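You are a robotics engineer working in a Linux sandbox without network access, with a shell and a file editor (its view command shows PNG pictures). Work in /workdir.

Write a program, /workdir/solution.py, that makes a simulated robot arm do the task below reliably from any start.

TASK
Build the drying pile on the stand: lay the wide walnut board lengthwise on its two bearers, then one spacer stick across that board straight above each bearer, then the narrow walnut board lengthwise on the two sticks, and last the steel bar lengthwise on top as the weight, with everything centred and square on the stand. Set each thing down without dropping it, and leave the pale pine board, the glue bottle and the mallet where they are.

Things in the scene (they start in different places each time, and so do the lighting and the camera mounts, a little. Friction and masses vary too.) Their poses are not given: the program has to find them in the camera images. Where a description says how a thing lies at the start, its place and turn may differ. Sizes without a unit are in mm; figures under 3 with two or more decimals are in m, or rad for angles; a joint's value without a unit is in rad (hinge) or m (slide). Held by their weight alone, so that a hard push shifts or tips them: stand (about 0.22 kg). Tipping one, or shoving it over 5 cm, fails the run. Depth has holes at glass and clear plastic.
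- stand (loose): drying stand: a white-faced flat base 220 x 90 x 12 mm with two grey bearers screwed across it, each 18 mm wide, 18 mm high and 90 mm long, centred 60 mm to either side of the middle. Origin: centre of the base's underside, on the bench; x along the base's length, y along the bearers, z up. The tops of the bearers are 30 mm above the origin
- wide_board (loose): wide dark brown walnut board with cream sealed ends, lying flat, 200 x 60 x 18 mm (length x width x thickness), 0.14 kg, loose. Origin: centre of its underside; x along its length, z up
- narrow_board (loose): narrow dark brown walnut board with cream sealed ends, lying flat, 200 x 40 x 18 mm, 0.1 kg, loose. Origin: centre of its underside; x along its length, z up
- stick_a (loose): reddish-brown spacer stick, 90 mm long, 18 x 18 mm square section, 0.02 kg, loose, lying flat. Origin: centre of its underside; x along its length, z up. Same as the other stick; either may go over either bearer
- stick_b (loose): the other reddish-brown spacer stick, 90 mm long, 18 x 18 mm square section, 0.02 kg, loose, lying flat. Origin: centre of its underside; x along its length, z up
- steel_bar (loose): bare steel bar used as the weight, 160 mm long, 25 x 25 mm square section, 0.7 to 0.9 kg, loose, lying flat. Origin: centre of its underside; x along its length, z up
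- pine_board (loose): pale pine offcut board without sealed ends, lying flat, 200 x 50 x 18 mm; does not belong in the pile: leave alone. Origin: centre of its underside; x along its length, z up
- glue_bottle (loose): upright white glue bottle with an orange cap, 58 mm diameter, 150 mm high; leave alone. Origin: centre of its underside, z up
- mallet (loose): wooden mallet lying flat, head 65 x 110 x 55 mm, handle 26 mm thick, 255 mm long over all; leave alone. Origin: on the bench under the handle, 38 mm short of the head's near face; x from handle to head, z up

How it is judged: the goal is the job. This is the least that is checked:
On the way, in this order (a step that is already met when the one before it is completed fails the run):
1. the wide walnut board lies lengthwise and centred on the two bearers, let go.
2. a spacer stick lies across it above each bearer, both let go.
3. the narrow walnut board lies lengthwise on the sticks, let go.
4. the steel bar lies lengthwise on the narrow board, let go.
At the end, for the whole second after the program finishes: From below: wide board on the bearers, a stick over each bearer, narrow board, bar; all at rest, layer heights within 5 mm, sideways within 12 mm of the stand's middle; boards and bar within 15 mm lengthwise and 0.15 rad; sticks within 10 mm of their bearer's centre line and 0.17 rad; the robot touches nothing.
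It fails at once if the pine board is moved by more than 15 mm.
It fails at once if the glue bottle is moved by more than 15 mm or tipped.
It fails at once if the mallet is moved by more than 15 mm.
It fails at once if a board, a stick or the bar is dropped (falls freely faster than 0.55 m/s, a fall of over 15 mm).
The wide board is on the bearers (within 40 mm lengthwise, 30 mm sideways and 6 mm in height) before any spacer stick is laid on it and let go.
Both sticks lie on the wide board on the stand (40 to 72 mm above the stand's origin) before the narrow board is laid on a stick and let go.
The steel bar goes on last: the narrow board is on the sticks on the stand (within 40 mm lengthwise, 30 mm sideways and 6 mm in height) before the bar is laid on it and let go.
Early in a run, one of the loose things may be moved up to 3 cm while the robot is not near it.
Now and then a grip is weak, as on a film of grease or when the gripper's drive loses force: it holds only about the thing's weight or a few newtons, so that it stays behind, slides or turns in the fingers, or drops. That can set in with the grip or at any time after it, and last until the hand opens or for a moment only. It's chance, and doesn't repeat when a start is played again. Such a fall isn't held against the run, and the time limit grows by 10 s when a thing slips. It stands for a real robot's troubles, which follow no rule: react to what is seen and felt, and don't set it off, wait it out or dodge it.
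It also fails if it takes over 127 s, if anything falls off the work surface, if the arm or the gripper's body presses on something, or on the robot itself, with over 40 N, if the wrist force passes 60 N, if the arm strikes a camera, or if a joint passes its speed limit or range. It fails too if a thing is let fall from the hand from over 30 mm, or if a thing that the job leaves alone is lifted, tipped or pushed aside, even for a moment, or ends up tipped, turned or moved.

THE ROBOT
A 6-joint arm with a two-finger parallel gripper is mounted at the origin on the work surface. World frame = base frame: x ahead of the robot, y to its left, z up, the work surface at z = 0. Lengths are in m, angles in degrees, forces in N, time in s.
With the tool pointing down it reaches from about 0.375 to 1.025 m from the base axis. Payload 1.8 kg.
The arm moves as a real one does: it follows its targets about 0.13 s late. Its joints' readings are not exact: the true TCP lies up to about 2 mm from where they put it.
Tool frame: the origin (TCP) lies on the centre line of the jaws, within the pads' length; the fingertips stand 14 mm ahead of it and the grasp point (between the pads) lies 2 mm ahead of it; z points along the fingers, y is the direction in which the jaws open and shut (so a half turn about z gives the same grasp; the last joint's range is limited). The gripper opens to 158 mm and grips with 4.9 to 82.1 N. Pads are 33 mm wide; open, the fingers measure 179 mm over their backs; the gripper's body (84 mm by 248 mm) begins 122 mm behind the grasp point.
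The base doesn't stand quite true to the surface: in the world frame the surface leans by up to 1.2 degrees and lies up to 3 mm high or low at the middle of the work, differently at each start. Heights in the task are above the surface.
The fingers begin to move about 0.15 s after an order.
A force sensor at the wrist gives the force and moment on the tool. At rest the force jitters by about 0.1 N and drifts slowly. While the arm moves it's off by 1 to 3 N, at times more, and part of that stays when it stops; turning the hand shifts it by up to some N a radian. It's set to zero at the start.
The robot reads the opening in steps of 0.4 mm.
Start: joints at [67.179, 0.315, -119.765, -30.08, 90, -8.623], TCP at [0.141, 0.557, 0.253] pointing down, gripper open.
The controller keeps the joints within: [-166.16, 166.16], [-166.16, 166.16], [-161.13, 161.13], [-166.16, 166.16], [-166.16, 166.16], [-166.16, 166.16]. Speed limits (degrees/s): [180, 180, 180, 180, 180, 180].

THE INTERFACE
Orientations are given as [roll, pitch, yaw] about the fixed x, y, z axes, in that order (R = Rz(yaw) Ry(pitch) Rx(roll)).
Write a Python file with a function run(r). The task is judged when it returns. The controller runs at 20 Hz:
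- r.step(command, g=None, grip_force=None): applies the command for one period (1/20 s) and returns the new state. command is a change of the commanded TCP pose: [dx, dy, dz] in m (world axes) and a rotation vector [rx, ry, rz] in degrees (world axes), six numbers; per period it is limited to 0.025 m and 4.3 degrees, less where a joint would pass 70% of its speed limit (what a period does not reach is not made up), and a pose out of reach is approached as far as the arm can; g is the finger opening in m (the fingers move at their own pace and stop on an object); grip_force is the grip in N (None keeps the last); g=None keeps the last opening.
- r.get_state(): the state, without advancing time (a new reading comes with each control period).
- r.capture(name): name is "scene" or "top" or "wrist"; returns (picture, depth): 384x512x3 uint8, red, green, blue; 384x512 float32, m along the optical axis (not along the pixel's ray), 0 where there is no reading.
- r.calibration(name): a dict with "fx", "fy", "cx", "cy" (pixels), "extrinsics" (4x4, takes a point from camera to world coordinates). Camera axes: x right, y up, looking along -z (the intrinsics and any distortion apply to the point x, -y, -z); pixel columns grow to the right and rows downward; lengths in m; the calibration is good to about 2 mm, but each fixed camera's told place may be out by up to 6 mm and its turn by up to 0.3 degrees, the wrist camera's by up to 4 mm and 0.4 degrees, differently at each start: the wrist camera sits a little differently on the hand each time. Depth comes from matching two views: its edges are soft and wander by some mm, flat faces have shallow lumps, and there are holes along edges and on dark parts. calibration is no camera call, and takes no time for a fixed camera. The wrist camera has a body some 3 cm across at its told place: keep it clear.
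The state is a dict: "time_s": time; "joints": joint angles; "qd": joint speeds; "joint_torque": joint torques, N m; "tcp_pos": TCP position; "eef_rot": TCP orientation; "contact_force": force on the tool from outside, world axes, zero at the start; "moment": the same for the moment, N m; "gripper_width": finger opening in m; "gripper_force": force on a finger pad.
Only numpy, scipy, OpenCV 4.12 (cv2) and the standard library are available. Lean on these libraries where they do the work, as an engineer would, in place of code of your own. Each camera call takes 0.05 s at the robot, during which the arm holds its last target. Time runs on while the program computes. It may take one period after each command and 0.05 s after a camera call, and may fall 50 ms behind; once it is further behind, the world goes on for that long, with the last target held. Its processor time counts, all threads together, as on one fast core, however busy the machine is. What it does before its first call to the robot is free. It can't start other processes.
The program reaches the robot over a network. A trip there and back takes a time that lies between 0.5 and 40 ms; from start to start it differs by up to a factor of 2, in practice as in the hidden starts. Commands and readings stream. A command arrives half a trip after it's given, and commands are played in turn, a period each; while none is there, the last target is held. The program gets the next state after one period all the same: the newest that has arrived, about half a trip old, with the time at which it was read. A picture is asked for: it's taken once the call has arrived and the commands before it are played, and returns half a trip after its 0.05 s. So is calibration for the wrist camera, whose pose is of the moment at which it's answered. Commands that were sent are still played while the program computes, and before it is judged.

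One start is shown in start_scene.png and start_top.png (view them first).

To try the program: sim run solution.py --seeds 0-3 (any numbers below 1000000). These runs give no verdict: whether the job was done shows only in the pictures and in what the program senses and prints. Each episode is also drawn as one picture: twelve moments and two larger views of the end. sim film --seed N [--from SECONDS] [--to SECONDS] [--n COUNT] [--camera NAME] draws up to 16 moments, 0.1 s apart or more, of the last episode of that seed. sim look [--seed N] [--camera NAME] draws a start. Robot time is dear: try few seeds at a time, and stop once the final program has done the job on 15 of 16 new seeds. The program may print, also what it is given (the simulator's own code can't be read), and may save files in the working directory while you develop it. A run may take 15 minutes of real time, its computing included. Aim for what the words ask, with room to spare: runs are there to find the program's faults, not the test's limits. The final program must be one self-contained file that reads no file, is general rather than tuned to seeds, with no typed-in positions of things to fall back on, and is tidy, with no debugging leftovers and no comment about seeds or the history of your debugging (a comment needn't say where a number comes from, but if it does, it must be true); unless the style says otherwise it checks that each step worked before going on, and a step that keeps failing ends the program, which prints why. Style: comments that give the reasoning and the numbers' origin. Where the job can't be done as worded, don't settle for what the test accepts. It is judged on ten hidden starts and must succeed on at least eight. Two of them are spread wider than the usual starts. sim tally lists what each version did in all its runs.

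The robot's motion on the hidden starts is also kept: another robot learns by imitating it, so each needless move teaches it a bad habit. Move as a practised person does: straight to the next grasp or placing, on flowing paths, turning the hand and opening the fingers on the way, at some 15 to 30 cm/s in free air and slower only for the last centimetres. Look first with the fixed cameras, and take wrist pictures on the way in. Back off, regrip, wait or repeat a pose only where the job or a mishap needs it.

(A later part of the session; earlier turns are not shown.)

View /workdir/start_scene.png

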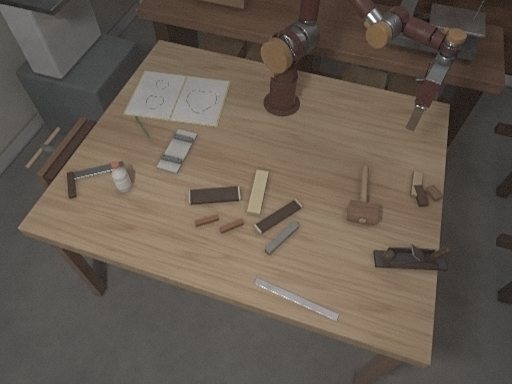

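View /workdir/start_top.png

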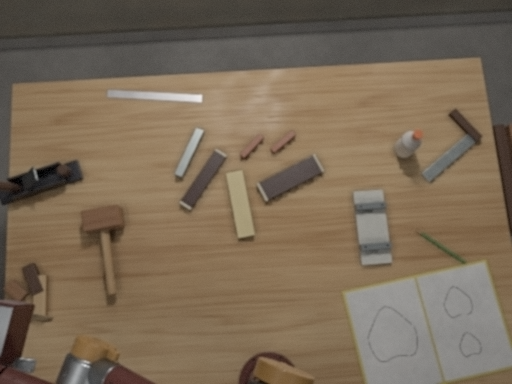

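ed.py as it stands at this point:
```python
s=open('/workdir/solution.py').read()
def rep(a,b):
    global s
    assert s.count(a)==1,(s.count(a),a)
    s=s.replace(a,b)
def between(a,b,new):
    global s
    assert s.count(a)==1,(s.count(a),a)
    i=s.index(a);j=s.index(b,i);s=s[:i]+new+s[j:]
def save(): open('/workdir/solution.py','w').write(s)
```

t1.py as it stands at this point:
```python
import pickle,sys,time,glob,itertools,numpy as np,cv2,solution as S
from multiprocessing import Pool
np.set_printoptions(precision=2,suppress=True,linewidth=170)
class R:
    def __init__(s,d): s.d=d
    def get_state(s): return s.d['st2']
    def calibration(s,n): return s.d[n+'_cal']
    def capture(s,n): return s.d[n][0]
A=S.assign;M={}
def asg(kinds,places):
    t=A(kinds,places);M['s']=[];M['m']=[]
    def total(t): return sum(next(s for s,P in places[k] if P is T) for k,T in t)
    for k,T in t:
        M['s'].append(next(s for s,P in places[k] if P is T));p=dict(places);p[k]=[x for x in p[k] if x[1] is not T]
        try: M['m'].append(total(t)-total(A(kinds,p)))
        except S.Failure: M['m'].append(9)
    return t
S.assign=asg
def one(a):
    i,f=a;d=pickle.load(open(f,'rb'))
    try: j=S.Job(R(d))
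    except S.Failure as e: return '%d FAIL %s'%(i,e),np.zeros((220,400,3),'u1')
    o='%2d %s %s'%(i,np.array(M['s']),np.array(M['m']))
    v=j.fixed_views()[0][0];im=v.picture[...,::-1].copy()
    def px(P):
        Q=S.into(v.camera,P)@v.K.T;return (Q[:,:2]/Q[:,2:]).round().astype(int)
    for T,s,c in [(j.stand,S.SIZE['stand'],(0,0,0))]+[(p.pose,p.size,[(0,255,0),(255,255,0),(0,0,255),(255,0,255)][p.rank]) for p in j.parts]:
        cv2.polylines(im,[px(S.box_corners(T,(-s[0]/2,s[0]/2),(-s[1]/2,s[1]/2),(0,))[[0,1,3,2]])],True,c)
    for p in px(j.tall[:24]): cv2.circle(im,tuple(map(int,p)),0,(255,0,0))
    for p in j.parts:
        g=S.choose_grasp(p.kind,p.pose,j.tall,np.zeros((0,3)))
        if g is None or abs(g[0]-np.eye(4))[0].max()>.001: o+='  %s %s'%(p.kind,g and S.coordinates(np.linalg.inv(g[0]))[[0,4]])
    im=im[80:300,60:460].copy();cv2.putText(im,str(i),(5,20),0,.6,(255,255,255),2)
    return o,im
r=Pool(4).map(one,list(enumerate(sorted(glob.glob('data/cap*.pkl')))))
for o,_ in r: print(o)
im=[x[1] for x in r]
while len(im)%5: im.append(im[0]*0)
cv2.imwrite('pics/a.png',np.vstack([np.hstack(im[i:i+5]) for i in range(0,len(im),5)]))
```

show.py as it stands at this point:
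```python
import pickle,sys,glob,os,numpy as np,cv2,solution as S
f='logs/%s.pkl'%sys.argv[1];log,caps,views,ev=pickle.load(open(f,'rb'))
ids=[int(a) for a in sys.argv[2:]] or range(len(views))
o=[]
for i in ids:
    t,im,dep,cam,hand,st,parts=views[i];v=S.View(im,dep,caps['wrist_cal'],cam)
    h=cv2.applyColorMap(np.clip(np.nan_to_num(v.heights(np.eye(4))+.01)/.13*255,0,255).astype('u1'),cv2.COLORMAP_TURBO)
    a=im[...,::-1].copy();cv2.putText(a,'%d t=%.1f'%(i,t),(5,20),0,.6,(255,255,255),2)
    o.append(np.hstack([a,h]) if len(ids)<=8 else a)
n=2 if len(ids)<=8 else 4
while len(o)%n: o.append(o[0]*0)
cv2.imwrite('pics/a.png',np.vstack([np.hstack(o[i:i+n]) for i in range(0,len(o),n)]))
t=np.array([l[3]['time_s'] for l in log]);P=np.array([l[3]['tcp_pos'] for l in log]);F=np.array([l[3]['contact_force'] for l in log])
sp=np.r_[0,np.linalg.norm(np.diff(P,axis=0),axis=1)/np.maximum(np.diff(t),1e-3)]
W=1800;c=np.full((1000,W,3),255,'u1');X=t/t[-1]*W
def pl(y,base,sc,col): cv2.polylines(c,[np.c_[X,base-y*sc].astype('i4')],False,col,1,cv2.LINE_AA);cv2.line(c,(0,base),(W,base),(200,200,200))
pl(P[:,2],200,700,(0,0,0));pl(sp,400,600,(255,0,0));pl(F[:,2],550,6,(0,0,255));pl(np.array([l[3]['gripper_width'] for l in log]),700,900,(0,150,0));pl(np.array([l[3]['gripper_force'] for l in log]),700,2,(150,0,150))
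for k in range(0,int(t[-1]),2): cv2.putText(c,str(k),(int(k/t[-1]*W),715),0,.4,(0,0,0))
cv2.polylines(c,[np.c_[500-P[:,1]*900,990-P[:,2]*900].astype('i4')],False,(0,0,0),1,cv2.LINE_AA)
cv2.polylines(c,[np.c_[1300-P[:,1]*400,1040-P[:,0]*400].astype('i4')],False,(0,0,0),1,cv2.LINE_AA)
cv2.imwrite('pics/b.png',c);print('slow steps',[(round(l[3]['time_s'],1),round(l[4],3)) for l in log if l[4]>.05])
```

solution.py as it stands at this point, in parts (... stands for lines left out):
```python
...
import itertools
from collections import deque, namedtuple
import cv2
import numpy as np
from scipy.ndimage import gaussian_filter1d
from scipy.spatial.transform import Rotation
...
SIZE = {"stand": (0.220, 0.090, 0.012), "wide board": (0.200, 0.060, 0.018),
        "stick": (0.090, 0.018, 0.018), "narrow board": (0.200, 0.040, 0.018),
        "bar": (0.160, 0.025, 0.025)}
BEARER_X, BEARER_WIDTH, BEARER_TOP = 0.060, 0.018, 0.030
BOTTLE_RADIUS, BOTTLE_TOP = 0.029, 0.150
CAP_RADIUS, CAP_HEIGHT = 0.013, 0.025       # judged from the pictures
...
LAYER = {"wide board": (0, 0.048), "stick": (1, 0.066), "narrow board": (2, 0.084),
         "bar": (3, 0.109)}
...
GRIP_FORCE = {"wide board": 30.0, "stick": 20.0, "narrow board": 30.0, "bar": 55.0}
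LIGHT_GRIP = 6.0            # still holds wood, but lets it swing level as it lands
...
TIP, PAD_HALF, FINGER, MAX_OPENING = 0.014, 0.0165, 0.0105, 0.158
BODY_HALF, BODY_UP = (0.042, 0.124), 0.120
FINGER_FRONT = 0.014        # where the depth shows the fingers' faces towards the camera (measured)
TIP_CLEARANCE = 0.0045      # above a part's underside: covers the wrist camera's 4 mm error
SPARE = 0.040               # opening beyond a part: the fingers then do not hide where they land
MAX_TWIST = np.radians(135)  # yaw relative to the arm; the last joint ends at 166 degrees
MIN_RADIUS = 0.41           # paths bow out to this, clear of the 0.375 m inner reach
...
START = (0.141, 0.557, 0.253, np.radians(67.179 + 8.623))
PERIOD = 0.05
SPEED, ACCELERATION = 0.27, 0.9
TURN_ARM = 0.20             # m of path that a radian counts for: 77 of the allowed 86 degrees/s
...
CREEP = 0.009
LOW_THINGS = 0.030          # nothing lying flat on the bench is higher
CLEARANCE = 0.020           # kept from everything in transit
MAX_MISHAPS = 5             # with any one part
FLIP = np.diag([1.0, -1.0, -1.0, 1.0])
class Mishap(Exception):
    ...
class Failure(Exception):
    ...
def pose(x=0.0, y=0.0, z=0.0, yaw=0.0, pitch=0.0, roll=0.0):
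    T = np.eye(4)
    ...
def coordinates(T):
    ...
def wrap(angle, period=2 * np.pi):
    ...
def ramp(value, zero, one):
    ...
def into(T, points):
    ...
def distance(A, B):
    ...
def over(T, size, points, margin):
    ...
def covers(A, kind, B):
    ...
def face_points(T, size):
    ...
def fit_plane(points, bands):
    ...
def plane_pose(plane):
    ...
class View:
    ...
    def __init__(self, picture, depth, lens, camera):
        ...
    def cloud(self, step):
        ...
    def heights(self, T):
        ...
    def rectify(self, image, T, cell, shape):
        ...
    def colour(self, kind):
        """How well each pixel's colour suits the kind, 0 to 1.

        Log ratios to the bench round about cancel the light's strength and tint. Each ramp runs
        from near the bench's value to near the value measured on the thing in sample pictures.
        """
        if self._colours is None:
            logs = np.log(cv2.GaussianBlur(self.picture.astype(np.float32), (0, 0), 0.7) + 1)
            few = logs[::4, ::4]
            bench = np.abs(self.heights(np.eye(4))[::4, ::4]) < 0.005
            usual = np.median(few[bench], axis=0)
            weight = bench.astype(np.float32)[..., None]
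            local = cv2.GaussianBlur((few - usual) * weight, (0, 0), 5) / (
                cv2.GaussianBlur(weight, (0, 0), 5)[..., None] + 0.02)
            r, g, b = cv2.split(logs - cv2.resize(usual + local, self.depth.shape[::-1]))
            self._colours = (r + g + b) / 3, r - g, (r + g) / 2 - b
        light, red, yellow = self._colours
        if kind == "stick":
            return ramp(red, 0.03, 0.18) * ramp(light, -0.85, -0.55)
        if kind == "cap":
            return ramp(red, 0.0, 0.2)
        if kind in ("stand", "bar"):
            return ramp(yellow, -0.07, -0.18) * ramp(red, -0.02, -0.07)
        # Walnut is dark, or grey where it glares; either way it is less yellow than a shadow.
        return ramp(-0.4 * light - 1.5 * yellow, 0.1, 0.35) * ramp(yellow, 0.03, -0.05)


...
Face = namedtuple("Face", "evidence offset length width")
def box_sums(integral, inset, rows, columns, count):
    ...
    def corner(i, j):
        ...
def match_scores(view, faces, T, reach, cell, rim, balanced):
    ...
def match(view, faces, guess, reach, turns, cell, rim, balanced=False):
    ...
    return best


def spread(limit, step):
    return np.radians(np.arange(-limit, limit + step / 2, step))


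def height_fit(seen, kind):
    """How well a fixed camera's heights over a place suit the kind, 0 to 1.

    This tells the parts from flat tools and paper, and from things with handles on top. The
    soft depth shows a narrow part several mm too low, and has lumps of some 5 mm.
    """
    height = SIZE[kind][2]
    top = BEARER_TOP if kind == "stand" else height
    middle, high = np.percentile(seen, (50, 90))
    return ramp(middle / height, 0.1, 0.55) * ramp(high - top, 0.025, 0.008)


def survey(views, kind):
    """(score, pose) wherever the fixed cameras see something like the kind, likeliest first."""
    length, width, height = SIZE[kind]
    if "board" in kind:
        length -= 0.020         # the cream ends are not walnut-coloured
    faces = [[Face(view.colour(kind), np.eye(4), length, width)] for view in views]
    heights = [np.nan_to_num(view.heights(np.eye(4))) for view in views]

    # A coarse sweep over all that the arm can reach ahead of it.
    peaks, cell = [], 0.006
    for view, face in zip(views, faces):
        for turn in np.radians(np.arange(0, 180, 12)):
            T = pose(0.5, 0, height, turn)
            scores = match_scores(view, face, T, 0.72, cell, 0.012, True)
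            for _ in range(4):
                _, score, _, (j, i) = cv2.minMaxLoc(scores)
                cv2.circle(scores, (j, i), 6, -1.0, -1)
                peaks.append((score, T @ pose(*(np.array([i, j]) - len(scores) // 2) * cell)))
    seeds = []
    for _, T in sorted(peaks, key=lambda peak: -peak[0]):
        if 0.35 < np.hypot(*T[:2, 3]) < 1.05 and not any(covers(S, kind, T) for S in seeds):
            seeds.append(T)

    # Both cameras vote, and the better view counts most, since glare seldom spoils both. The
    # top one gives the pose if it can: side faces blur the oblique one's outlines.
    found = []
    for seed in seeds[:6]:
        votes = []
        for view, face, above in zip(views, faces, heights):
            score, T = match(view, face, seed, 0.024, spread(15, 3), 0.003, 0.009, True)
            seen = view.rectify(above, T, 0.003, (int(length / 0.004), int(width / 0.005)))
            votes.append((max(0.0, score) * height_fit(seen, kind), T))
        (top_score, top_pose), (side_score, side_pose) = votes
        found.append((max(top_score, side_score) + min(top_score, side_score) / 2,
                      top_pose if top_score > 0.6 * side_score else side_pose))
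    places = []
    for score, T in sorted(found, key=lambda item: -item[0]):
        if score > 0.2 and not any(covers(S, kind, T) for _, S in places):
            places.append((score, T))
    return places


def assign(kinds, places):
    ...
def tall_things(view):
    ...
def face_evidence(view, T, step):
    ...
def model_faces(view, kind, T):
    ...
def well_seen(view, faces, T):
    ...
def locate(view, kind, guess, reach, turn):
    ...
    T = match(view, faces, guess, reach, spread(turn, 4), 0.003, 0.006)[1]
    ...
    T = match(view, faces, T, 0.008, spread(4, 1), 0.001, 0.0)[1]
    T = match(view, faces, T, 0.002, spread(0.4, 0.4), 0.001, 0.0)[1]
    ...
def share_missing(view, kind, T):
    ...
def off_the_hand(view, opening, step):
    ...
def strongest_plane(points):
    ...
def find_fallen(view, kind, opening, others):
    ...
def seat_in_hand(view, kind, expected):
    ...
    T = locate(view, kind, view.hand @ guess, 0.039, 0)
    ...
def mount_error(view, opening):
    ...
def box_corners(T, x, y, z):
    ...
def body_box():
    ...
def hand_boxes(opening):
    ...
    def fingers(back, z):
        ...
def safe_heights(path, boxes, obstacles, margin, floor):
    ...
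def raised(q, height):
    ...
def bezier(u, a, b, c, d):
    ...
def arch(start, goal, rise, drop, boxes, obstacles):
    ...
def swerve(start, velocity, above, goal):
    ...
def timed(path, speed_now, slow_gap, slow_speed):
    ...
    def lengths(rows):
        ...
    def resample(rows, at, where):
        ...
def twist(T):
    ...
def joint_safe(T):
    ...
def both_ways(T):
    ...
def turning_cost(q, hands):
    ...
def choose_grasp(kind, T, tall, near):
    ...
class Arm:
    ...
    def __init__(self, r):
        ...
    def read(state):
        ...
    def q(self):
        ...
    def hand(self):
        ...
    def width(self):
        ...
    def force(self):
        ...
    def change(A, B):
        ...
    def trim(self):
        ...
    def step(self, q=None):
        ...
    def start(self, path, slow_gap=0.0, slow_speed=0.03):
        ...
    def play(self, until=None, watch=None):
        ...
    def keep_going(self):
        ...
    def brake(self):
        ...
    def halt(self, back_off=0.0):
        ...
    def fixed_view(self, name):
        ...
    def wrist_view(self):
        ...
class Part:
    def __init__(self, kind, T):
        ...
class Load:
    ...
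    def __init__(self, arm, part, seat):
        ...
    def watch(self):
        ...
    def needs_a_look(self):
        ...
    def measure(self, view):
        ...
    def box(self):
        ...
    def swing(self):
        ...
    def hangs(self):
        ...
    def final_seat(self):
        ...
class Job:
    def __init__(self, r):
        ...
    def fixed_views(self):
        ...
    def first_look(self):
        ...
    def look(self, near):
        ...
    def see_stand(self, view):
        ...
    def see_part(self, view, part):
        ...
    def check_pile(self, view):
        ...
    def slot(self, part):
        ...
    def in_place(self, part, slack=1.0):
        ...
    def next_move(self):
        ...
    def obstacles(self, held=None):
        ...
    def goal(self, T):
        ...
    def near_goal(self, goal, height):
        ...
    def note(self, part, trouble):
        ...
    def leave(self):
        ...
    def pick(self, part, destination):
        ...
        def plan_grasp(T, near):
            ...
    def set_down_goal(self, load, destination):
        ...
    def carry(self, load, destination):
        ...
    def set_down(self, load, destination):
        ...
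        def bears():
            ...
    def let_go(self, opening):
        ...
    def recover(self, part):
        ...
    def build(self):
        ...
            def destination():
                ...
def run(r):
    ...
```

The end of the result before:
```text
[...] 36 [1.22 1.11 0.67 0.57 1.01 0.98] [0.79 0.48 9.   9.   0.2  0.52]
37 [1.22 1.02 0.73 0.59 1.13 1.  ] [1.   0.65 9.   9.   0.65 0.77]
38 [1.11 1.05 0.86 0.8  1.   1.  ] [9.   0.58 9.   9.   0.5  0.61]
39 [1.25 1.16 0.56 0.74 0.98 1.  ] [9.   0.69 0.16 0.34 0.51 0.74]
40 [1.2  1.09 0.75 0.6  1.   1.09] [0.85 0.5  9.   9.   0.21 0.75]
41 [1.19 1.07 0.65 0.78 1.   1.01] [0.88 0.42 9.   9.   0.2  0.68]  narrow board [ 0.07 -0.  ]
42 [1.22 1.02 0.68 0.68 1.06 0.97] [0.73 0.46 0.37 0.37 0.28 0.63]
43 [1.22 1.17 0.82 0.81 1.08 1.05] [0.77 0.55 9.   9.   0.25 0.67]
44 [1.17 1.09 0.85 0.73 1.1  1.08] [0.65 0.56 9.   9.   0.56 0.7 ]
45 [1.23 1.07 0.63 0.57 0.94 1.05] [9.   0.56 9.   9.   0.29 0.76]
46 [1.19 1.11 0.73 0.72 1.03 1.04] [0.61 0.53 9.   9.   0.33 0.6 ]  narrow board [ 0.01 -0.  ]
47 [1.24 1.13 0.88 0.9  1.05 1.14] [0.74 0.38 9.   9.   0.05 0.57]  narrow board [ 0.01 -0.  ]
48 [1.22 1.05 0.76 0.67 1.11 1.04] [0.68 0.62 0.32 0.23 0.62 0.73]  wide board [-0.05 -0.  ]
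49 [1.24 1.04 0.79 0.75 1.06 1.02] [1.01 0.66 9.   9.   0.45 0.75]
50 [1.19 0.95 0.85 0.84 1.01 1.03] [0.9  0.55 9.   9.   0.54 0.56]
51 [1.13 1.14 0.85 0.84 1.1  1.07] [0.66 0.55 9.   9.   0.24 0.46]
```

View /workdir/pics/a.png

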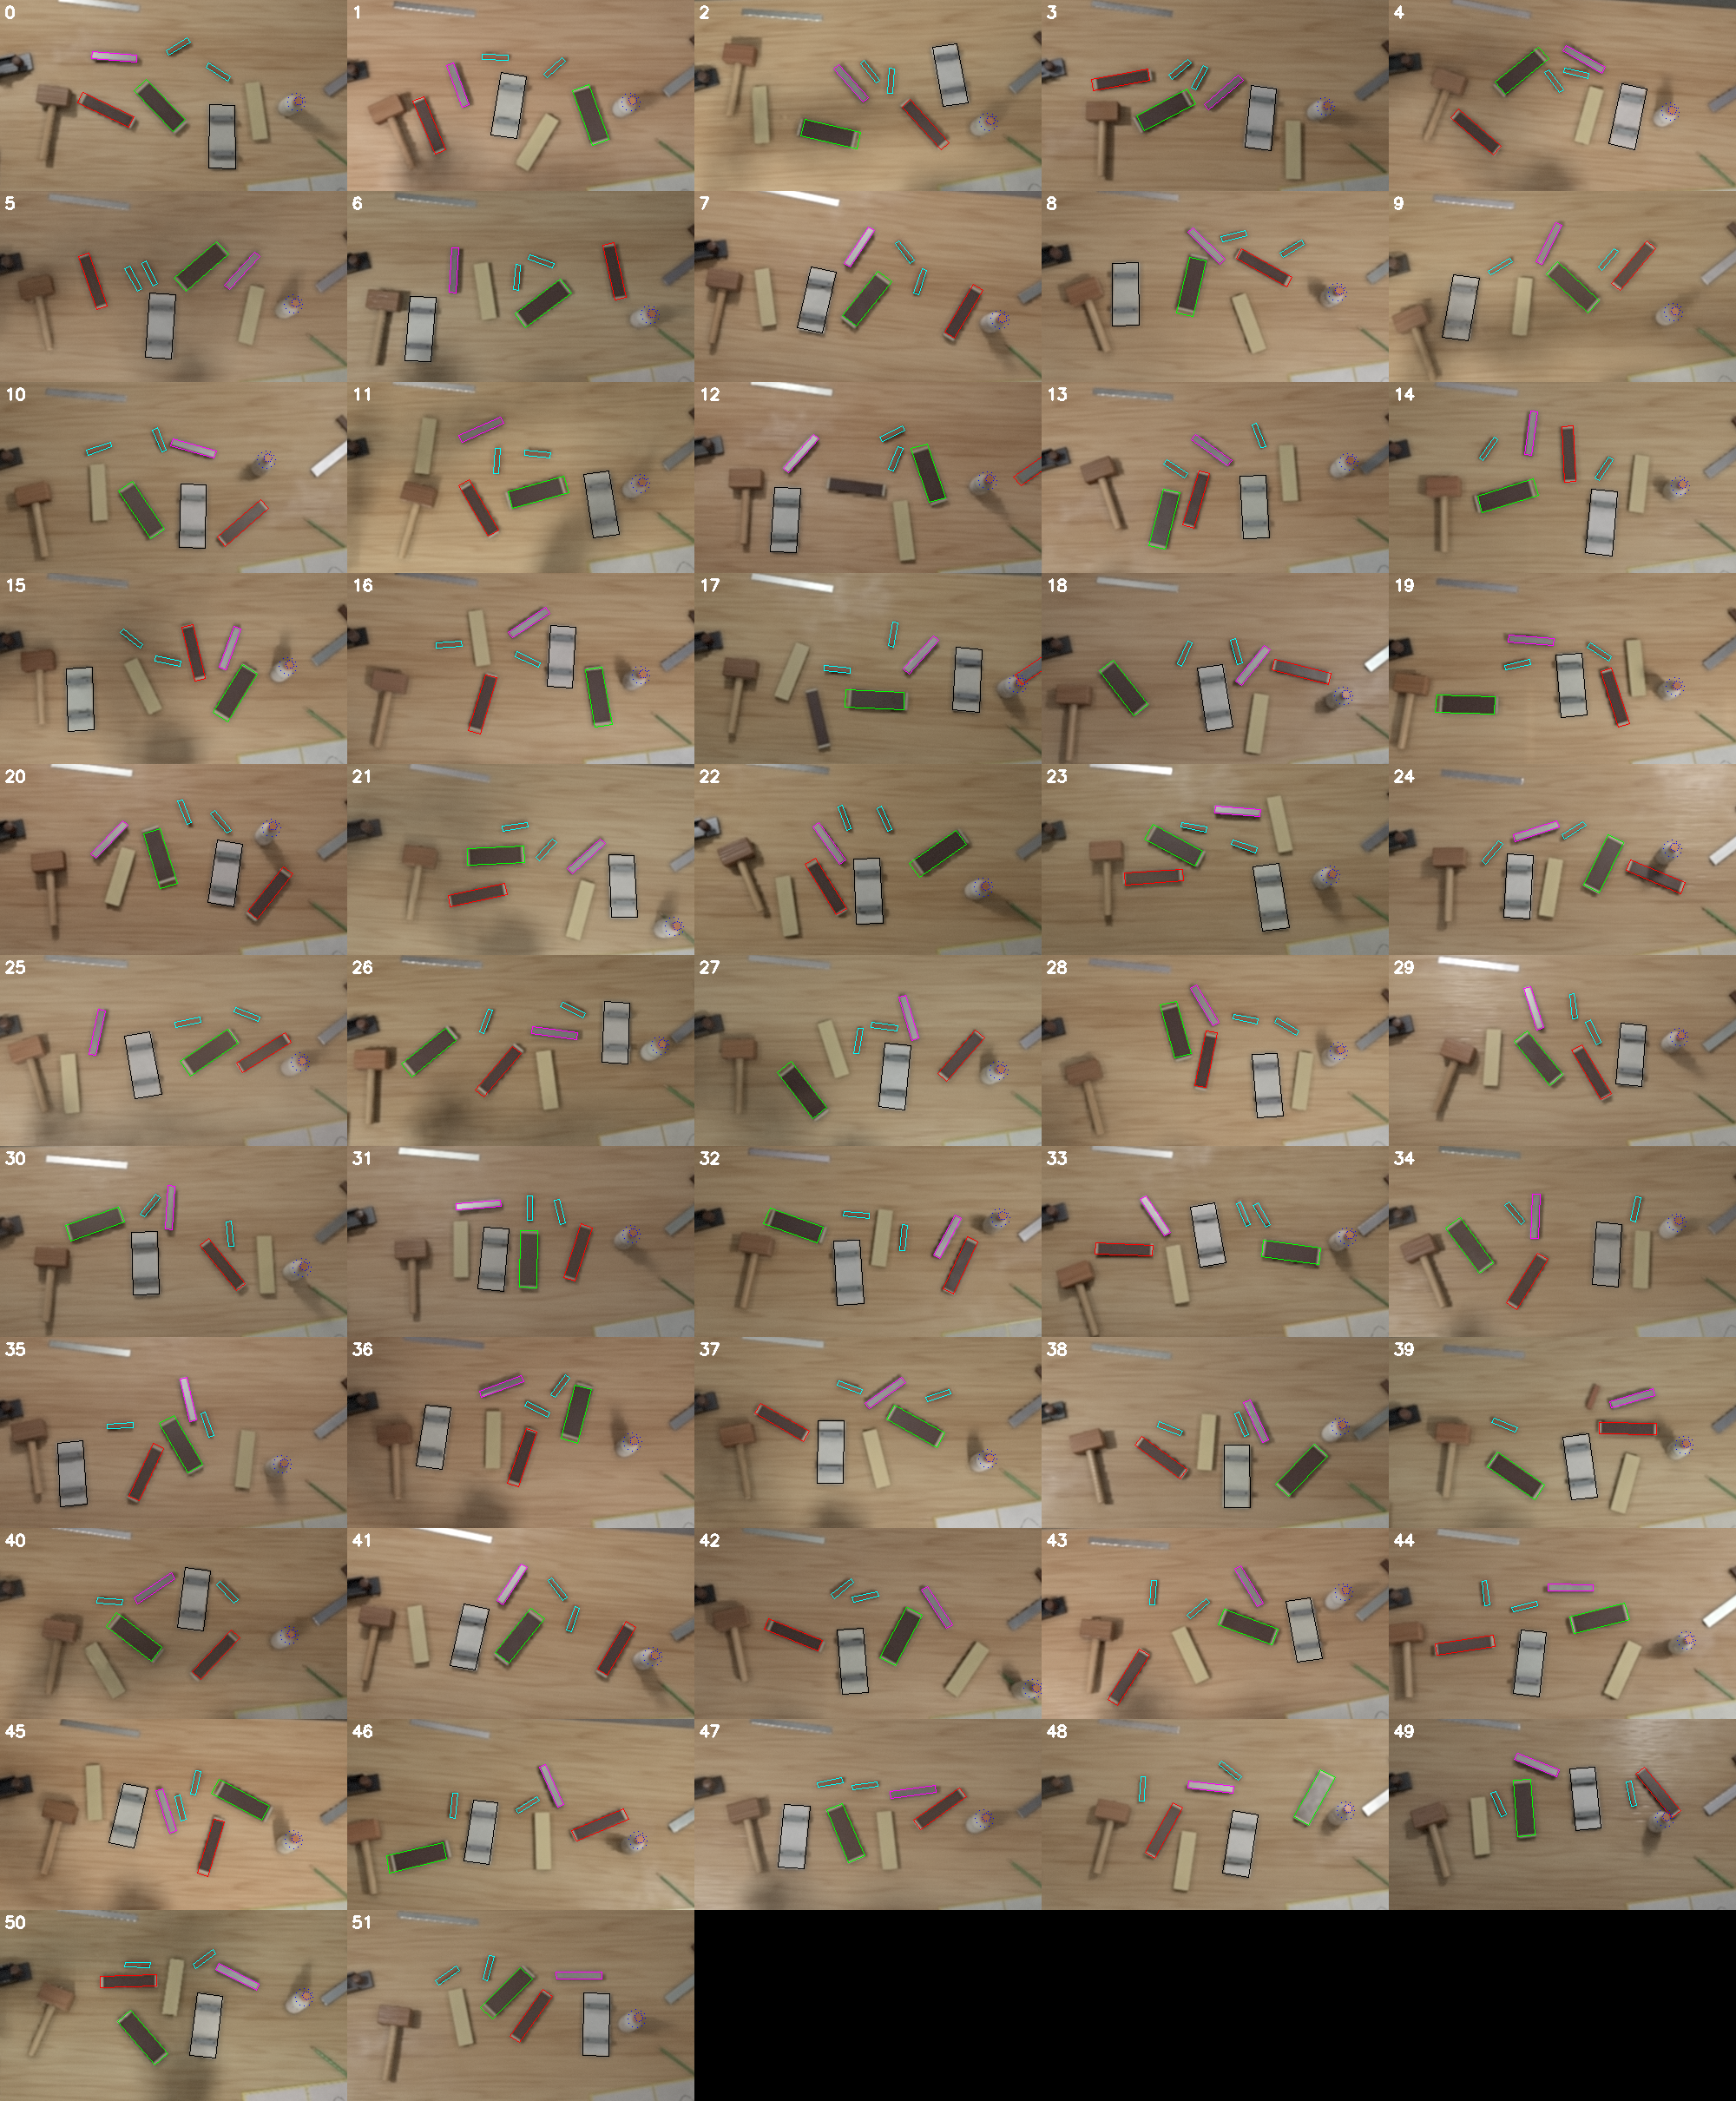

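```bash
cd /workdir; python3 - <<'E'
from ed import *
rep("""        return ramp(-0.4 * light - 1.5 * yellow, 0.1, 0.35) * ramp(yellow, 0.03, -0.05)""","""        return (ramp(-0.4 * light - 1.5 * yellow, 0.1, 0.35) * ramp(yellow, 0.03, -0.05)
                * ramp(red, -0.14, -0.03))""")
rep("""        # Walnut is dark, or grey where it glares; either way it is less yellow than a shadow.
""","""        # Walnut is dark, or grey where it glares; either way it is less yellow than a shadow
        # and redder than steel.
""")
between("def height_fit","def survey",'''def height_fit(patches, kind):
    """How well the fixed cameras' heights over a place suit the kind, 0 to 1.

    This tells the parts from flat tools and paper, and from things with handles on top. The
    soft depth shows a stick at some 65% of its height, and wider things at some 90%.
    """
    height = SIZE[kind][2]
    expected = height * (0.65 if kind == "stick" else 0.9)
    top = BEARER_TOP if kind == "stand" else height
    middle, high = np.mean([np.percentile(patch, (50, 90)) for patch in patches], axis=0)
    return ramp(middle / expected, 0.25, 0.75) * ramp(high - top, 0.020, 0.004)


''')
between("        votes = []","    places = []","""        votes = [match(view, face, seed, 0.024, spread(15, 3), 0.003, 0.009, True)
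                 for view, face in zip(views, faces)]
        (top_score, top_pose), (side_score, side_pose) = votes
        best = top_pose if top_score > 0.6 * side_score else side_pose
        patches = [view.rectify(above, T if score > 0.25 else best, 0.003,
                                (int(length / 0.004), int(width / 0.005)))
                   for view, above, (score, T) in zip(views, heights, votes)]
        score = max(top_score, side_score) + min(top_score, side_score) / 2
        found.append((score * height_fit(patches, kind), best))
""")
save()
E
OMP_NUM_THREADS=1 python3 t1.py | cut -c1-70
python3 - <<'E'
import solution as S,glob,pickle,numpy as np,cv2
exec(open('t1.py').read().split('A=S.assign')[0])
fs=sorted(glob.glob('data/cap*.pkl'));o=[]
for i in (39,32,48,42,33):
    d=pickle.load(open(fs[i],'rb'));j=S.Job(R(d));v=j.fixed_views()[0]
    print(i,[(round(float(s),2),T[:2,3].round(2)) for s,T in S.survey(v,'stick')])
    o.append(np.hstack([x.rectify(x.colour('stick'),S.pose(.55,.2,.018),.002,(330,600)) for x in v]))
cv2.imwrite('pics/b.png',np.vstack(o)*255)
E
```

View /workdir/pics/b.png

```text
 0 [1.23 0.95 1.02 0.9  1.04 1.09] [9.   0.55 9.   9.   0.55 9.  ]
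 1 [1.23 1.12 0.74 0.73 1.1  1.06] [1.02 0.62 9.   9.   0.62 0.7 ]  wi
 2 [1.16 1.09 0.94 0.89 1.03 1.09] [9.   0.57 9.   9.   0.57 0.88]
 3 [1.09 1.17 0.91 0.9  0.88 1.08] [9.   0.59 9.   9.   0.59 9.  ]
 4 [1.16 0.81 0.66 0.63 1.06 1.04] [0.86 0.52 9.   9.   0.52 0.81]
 5 [1.15 1.02 0.64 0.64 0.99 1.14] [9.   0.67 9.   9.   0.67 9.  ]
 6 [1.26 1.15 0.91 0.88 1.05 1.12] [0.95 0.58 9.   9.   0.58 0.89]
 7 [1.21 1.05 0.77 0.73 1.01 1.  ] [9.   0.48 9.   9.   0.48 9.  ]  na
 8 [1.23 1.15 0.71 0.66 0.87 1.09] [9.   0.58 9.   9.   0.58 0.87]
 9 [1.25 1.07 0.85 0.81 1.1  1.18] [0.84 0.76 9.   9.   0.76 0.94]
10 [1.26 1.15 0.91 0.8  0.86 1.07] [9.   0.66 9.   9.   0.66 9.  ]
11 [1.22 1.15 0.91 0.91 1.12 1.13] [9.   0.69 9.   9.   0.69 0.8 ]
12 [1.19 1.11 0.69 0.65 1.06 0.99] [0.79 0.53 9.   9.   0.53 0.61]
13 [1.24 0.86 0.82 0.75 1.07 1.07] [9.  0.5 9.  9.  0.5 9. ]
14 [1.26 1.06 0.88 0.86 1.1  1.13] [0.99 0.57 0.47 0.45 0.57 0.84]
15 [1.15 1.21 0.8  0.64 1.11 1.03] [0.94 0.69 9.   9.   0.69 1.56]
16 [1.23 1.01 0.76 0.58 1.11 0.92] [0.66 0.6  9.   9.   0.6  0.57]  wi
17 [1.18 1.03 0.82 0.75 1.02 0.98] [9.   0.45 9.   9.   0.45 0.76]
18 [1.22 1.06 0.84 0.75 0.95 0.98] [0.9  0.61 9.   9.   0.61 9.  ]
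19 [1.27 1.12 0.83 0.72 1.16 1.11] [0.94 0.77 9.   9.   0.77 9.  ]
20 [1.15 1.19 0.85 0.76 1.06 1.05] [9.   0.65 9.   9.   0.65 9.  ]
21 [1.19 1.04 0.83 0.81 0.95 1.11] [9.   0.62 9.   9.   0.62 9.  ]
22 [1.22 1.04 0.89 0.87 1.12 1.12] [0.95 0.67 9.   9.   0.67 0.89]
23 [1.21 1.08 0.89 0.76 1.02 1.01] [0.73 0.62 9.   9.   0.62 9.  ]
24 [1.23 1.08 0.85 0.85 0.99 1.02] [0.9  0.54 9.   9.   0.54 1.44]  na
25 [1.26 1.16 0.86 0.82 0.97 1.17] [9.   0.72 9.   9.   0.72 9.  ]  na
26 [1.1  1.14 0.75 0.86 1.06 0.99] [0.74 0.63 9.   9.   0.63 0.62]
27 [1.16 1.04 0.76 0.72 1.12 1.09] [0.79 0.62 9.   9.   0.62 0.81]  na
28 [1.14 1.11 0.65 0.67 0.93 1.1 ] [0.89 0.67 9.   9.   0.67 9.  ]
29 [1.18 1.07 0.9  0.86 0.99 1.11] [9.   0.61 9.   9.   0.61 0.89]
30 [1.24 1.19 0.84 0.76 1.   1.09] [9.   0.76 9.   9.   0.76 9.  ]
31 [1.29 1.13 0.83 0.71 1.03 1.03] [9.   0.64 9.   9.   0.64 9.  ]
32 [1.2  1.09 0.88 0.72 1.07 1.02] [0.96 0.66 0.59 0.43 0.66 0.8 ]
33 [1.21 1.15 0.62 0.53 1.01 1.04] [9.   0.64 9.   9.   0.64 9.  ]
34 [1.25 1.14 0.81 0.74 1.05 1.1 ] [1.02 0.73 9.   9.   0.73 0.9 ]  st
35 [1.19 0.91 0.64 0.58 0.98 1.01] [0.83 0.39 9.   9.   0.39 0.67]
36 [1.22 0.81 0.47 0.24 0.85 0.98] [0.91 0.45 9.   9.   0.45 0.76]
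37 [1.22 0.87 0.73 0.65 1.07 1.  ] [9.   0.44 9.   9.   0.44 9.  ]
38 [1.11 1.09 0.86 0.8  0.85 1.  ] [9.   0.53 9.   9.   0.53 9.  ]
39 [1.25 1.18 0.9  0.8  0.98 1.  ] [9.   0.69 0.33 0.24 0.69 9.  ]
40 [1.2  1.09 0.75 0.66 0.96 1.09] [9.   0.66 9.   9.   0.66 9.  ]
41 [1.19 1.04 0.78 0.73 1.05 1.01] [9.   0.55 9.   9.   0.55 9.  ]  na
42 [1.22 0.98 0.68 0.68 1.11 0.97] [0.9  0.63 0.37 0.37 0.63 9.  ]
43 [1.22 1.22 0.82 0.81 1.11 1.05] [0.95 0.68 9.   9.   0.68 9.  ]
44 [1.17 1.14 0.85 0.73 1.11 1.08] [0.81 0.57 9.   9.   0.57 0.85]
45 [1.23 1.07 0.63 0.57 0.83 1.05] [9.   0.61 9.   9.   0.61 9.  ]
46 [1.19 1.12 0.75 0.7  1.04 1.04] [0.69 0.55 9.   9.   0.55 0.79]  na
47 [1.24 1.16 0.88 0.9  1.07 1.14] [0.79 0.73 9.   9.   0.73 0.78]  na
48 [1.22 0.88 0.76 0.67 1.13 1.04] [0.78 0.52 0.32 0.23 0.52 9.  ]  wi
49 [1.24 0.95 0.79 0.75 1.02 0.96] [9.   0.56 9.   9.   0.56 9.  ]
50 [1.19 0.88 0.85 0.84 1.03 1.03] [9.   0.51 9.   9.   0.51 9.  ]
51 [1.13 1.03 0.85 0.84 1.14 1.07] [0.85 0.67 9.   9.   0.67 0.63]
39 [(0.9, array([0.59, 0.22])), (0.8, array([ 0.68, -0.09])), (0.56, array([ 0.71, -0.66])), (0.34, array([0.29, 0.7 ]))]
32 [(0.88, array([0.66, 0.05])), (0.72, array([ 0.58, -0.11])), (0.29, array([0.32, 0.7 ]))]
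48 [(0.76, array([ 0.7 , -0.03])), (0.67, array([0.63, 0.28])), (0.44, array([ 0.73, -0.65]))]
42 [(0.68, array([0.68, 0.08])), (0.68, array([ 0.65, -0.01])), (0.3, array([ 0.71, -0.67]))]
33 [(0.62, array([ 0.63, -0.17])), (0.53, array([ 0.63, -0.1 ]))]
[ WARN:0@3.740] global loadsave.cpp:1063 imwrite_ Unsupported depth image for selected encoder is fallbacked to CV_8U.
```

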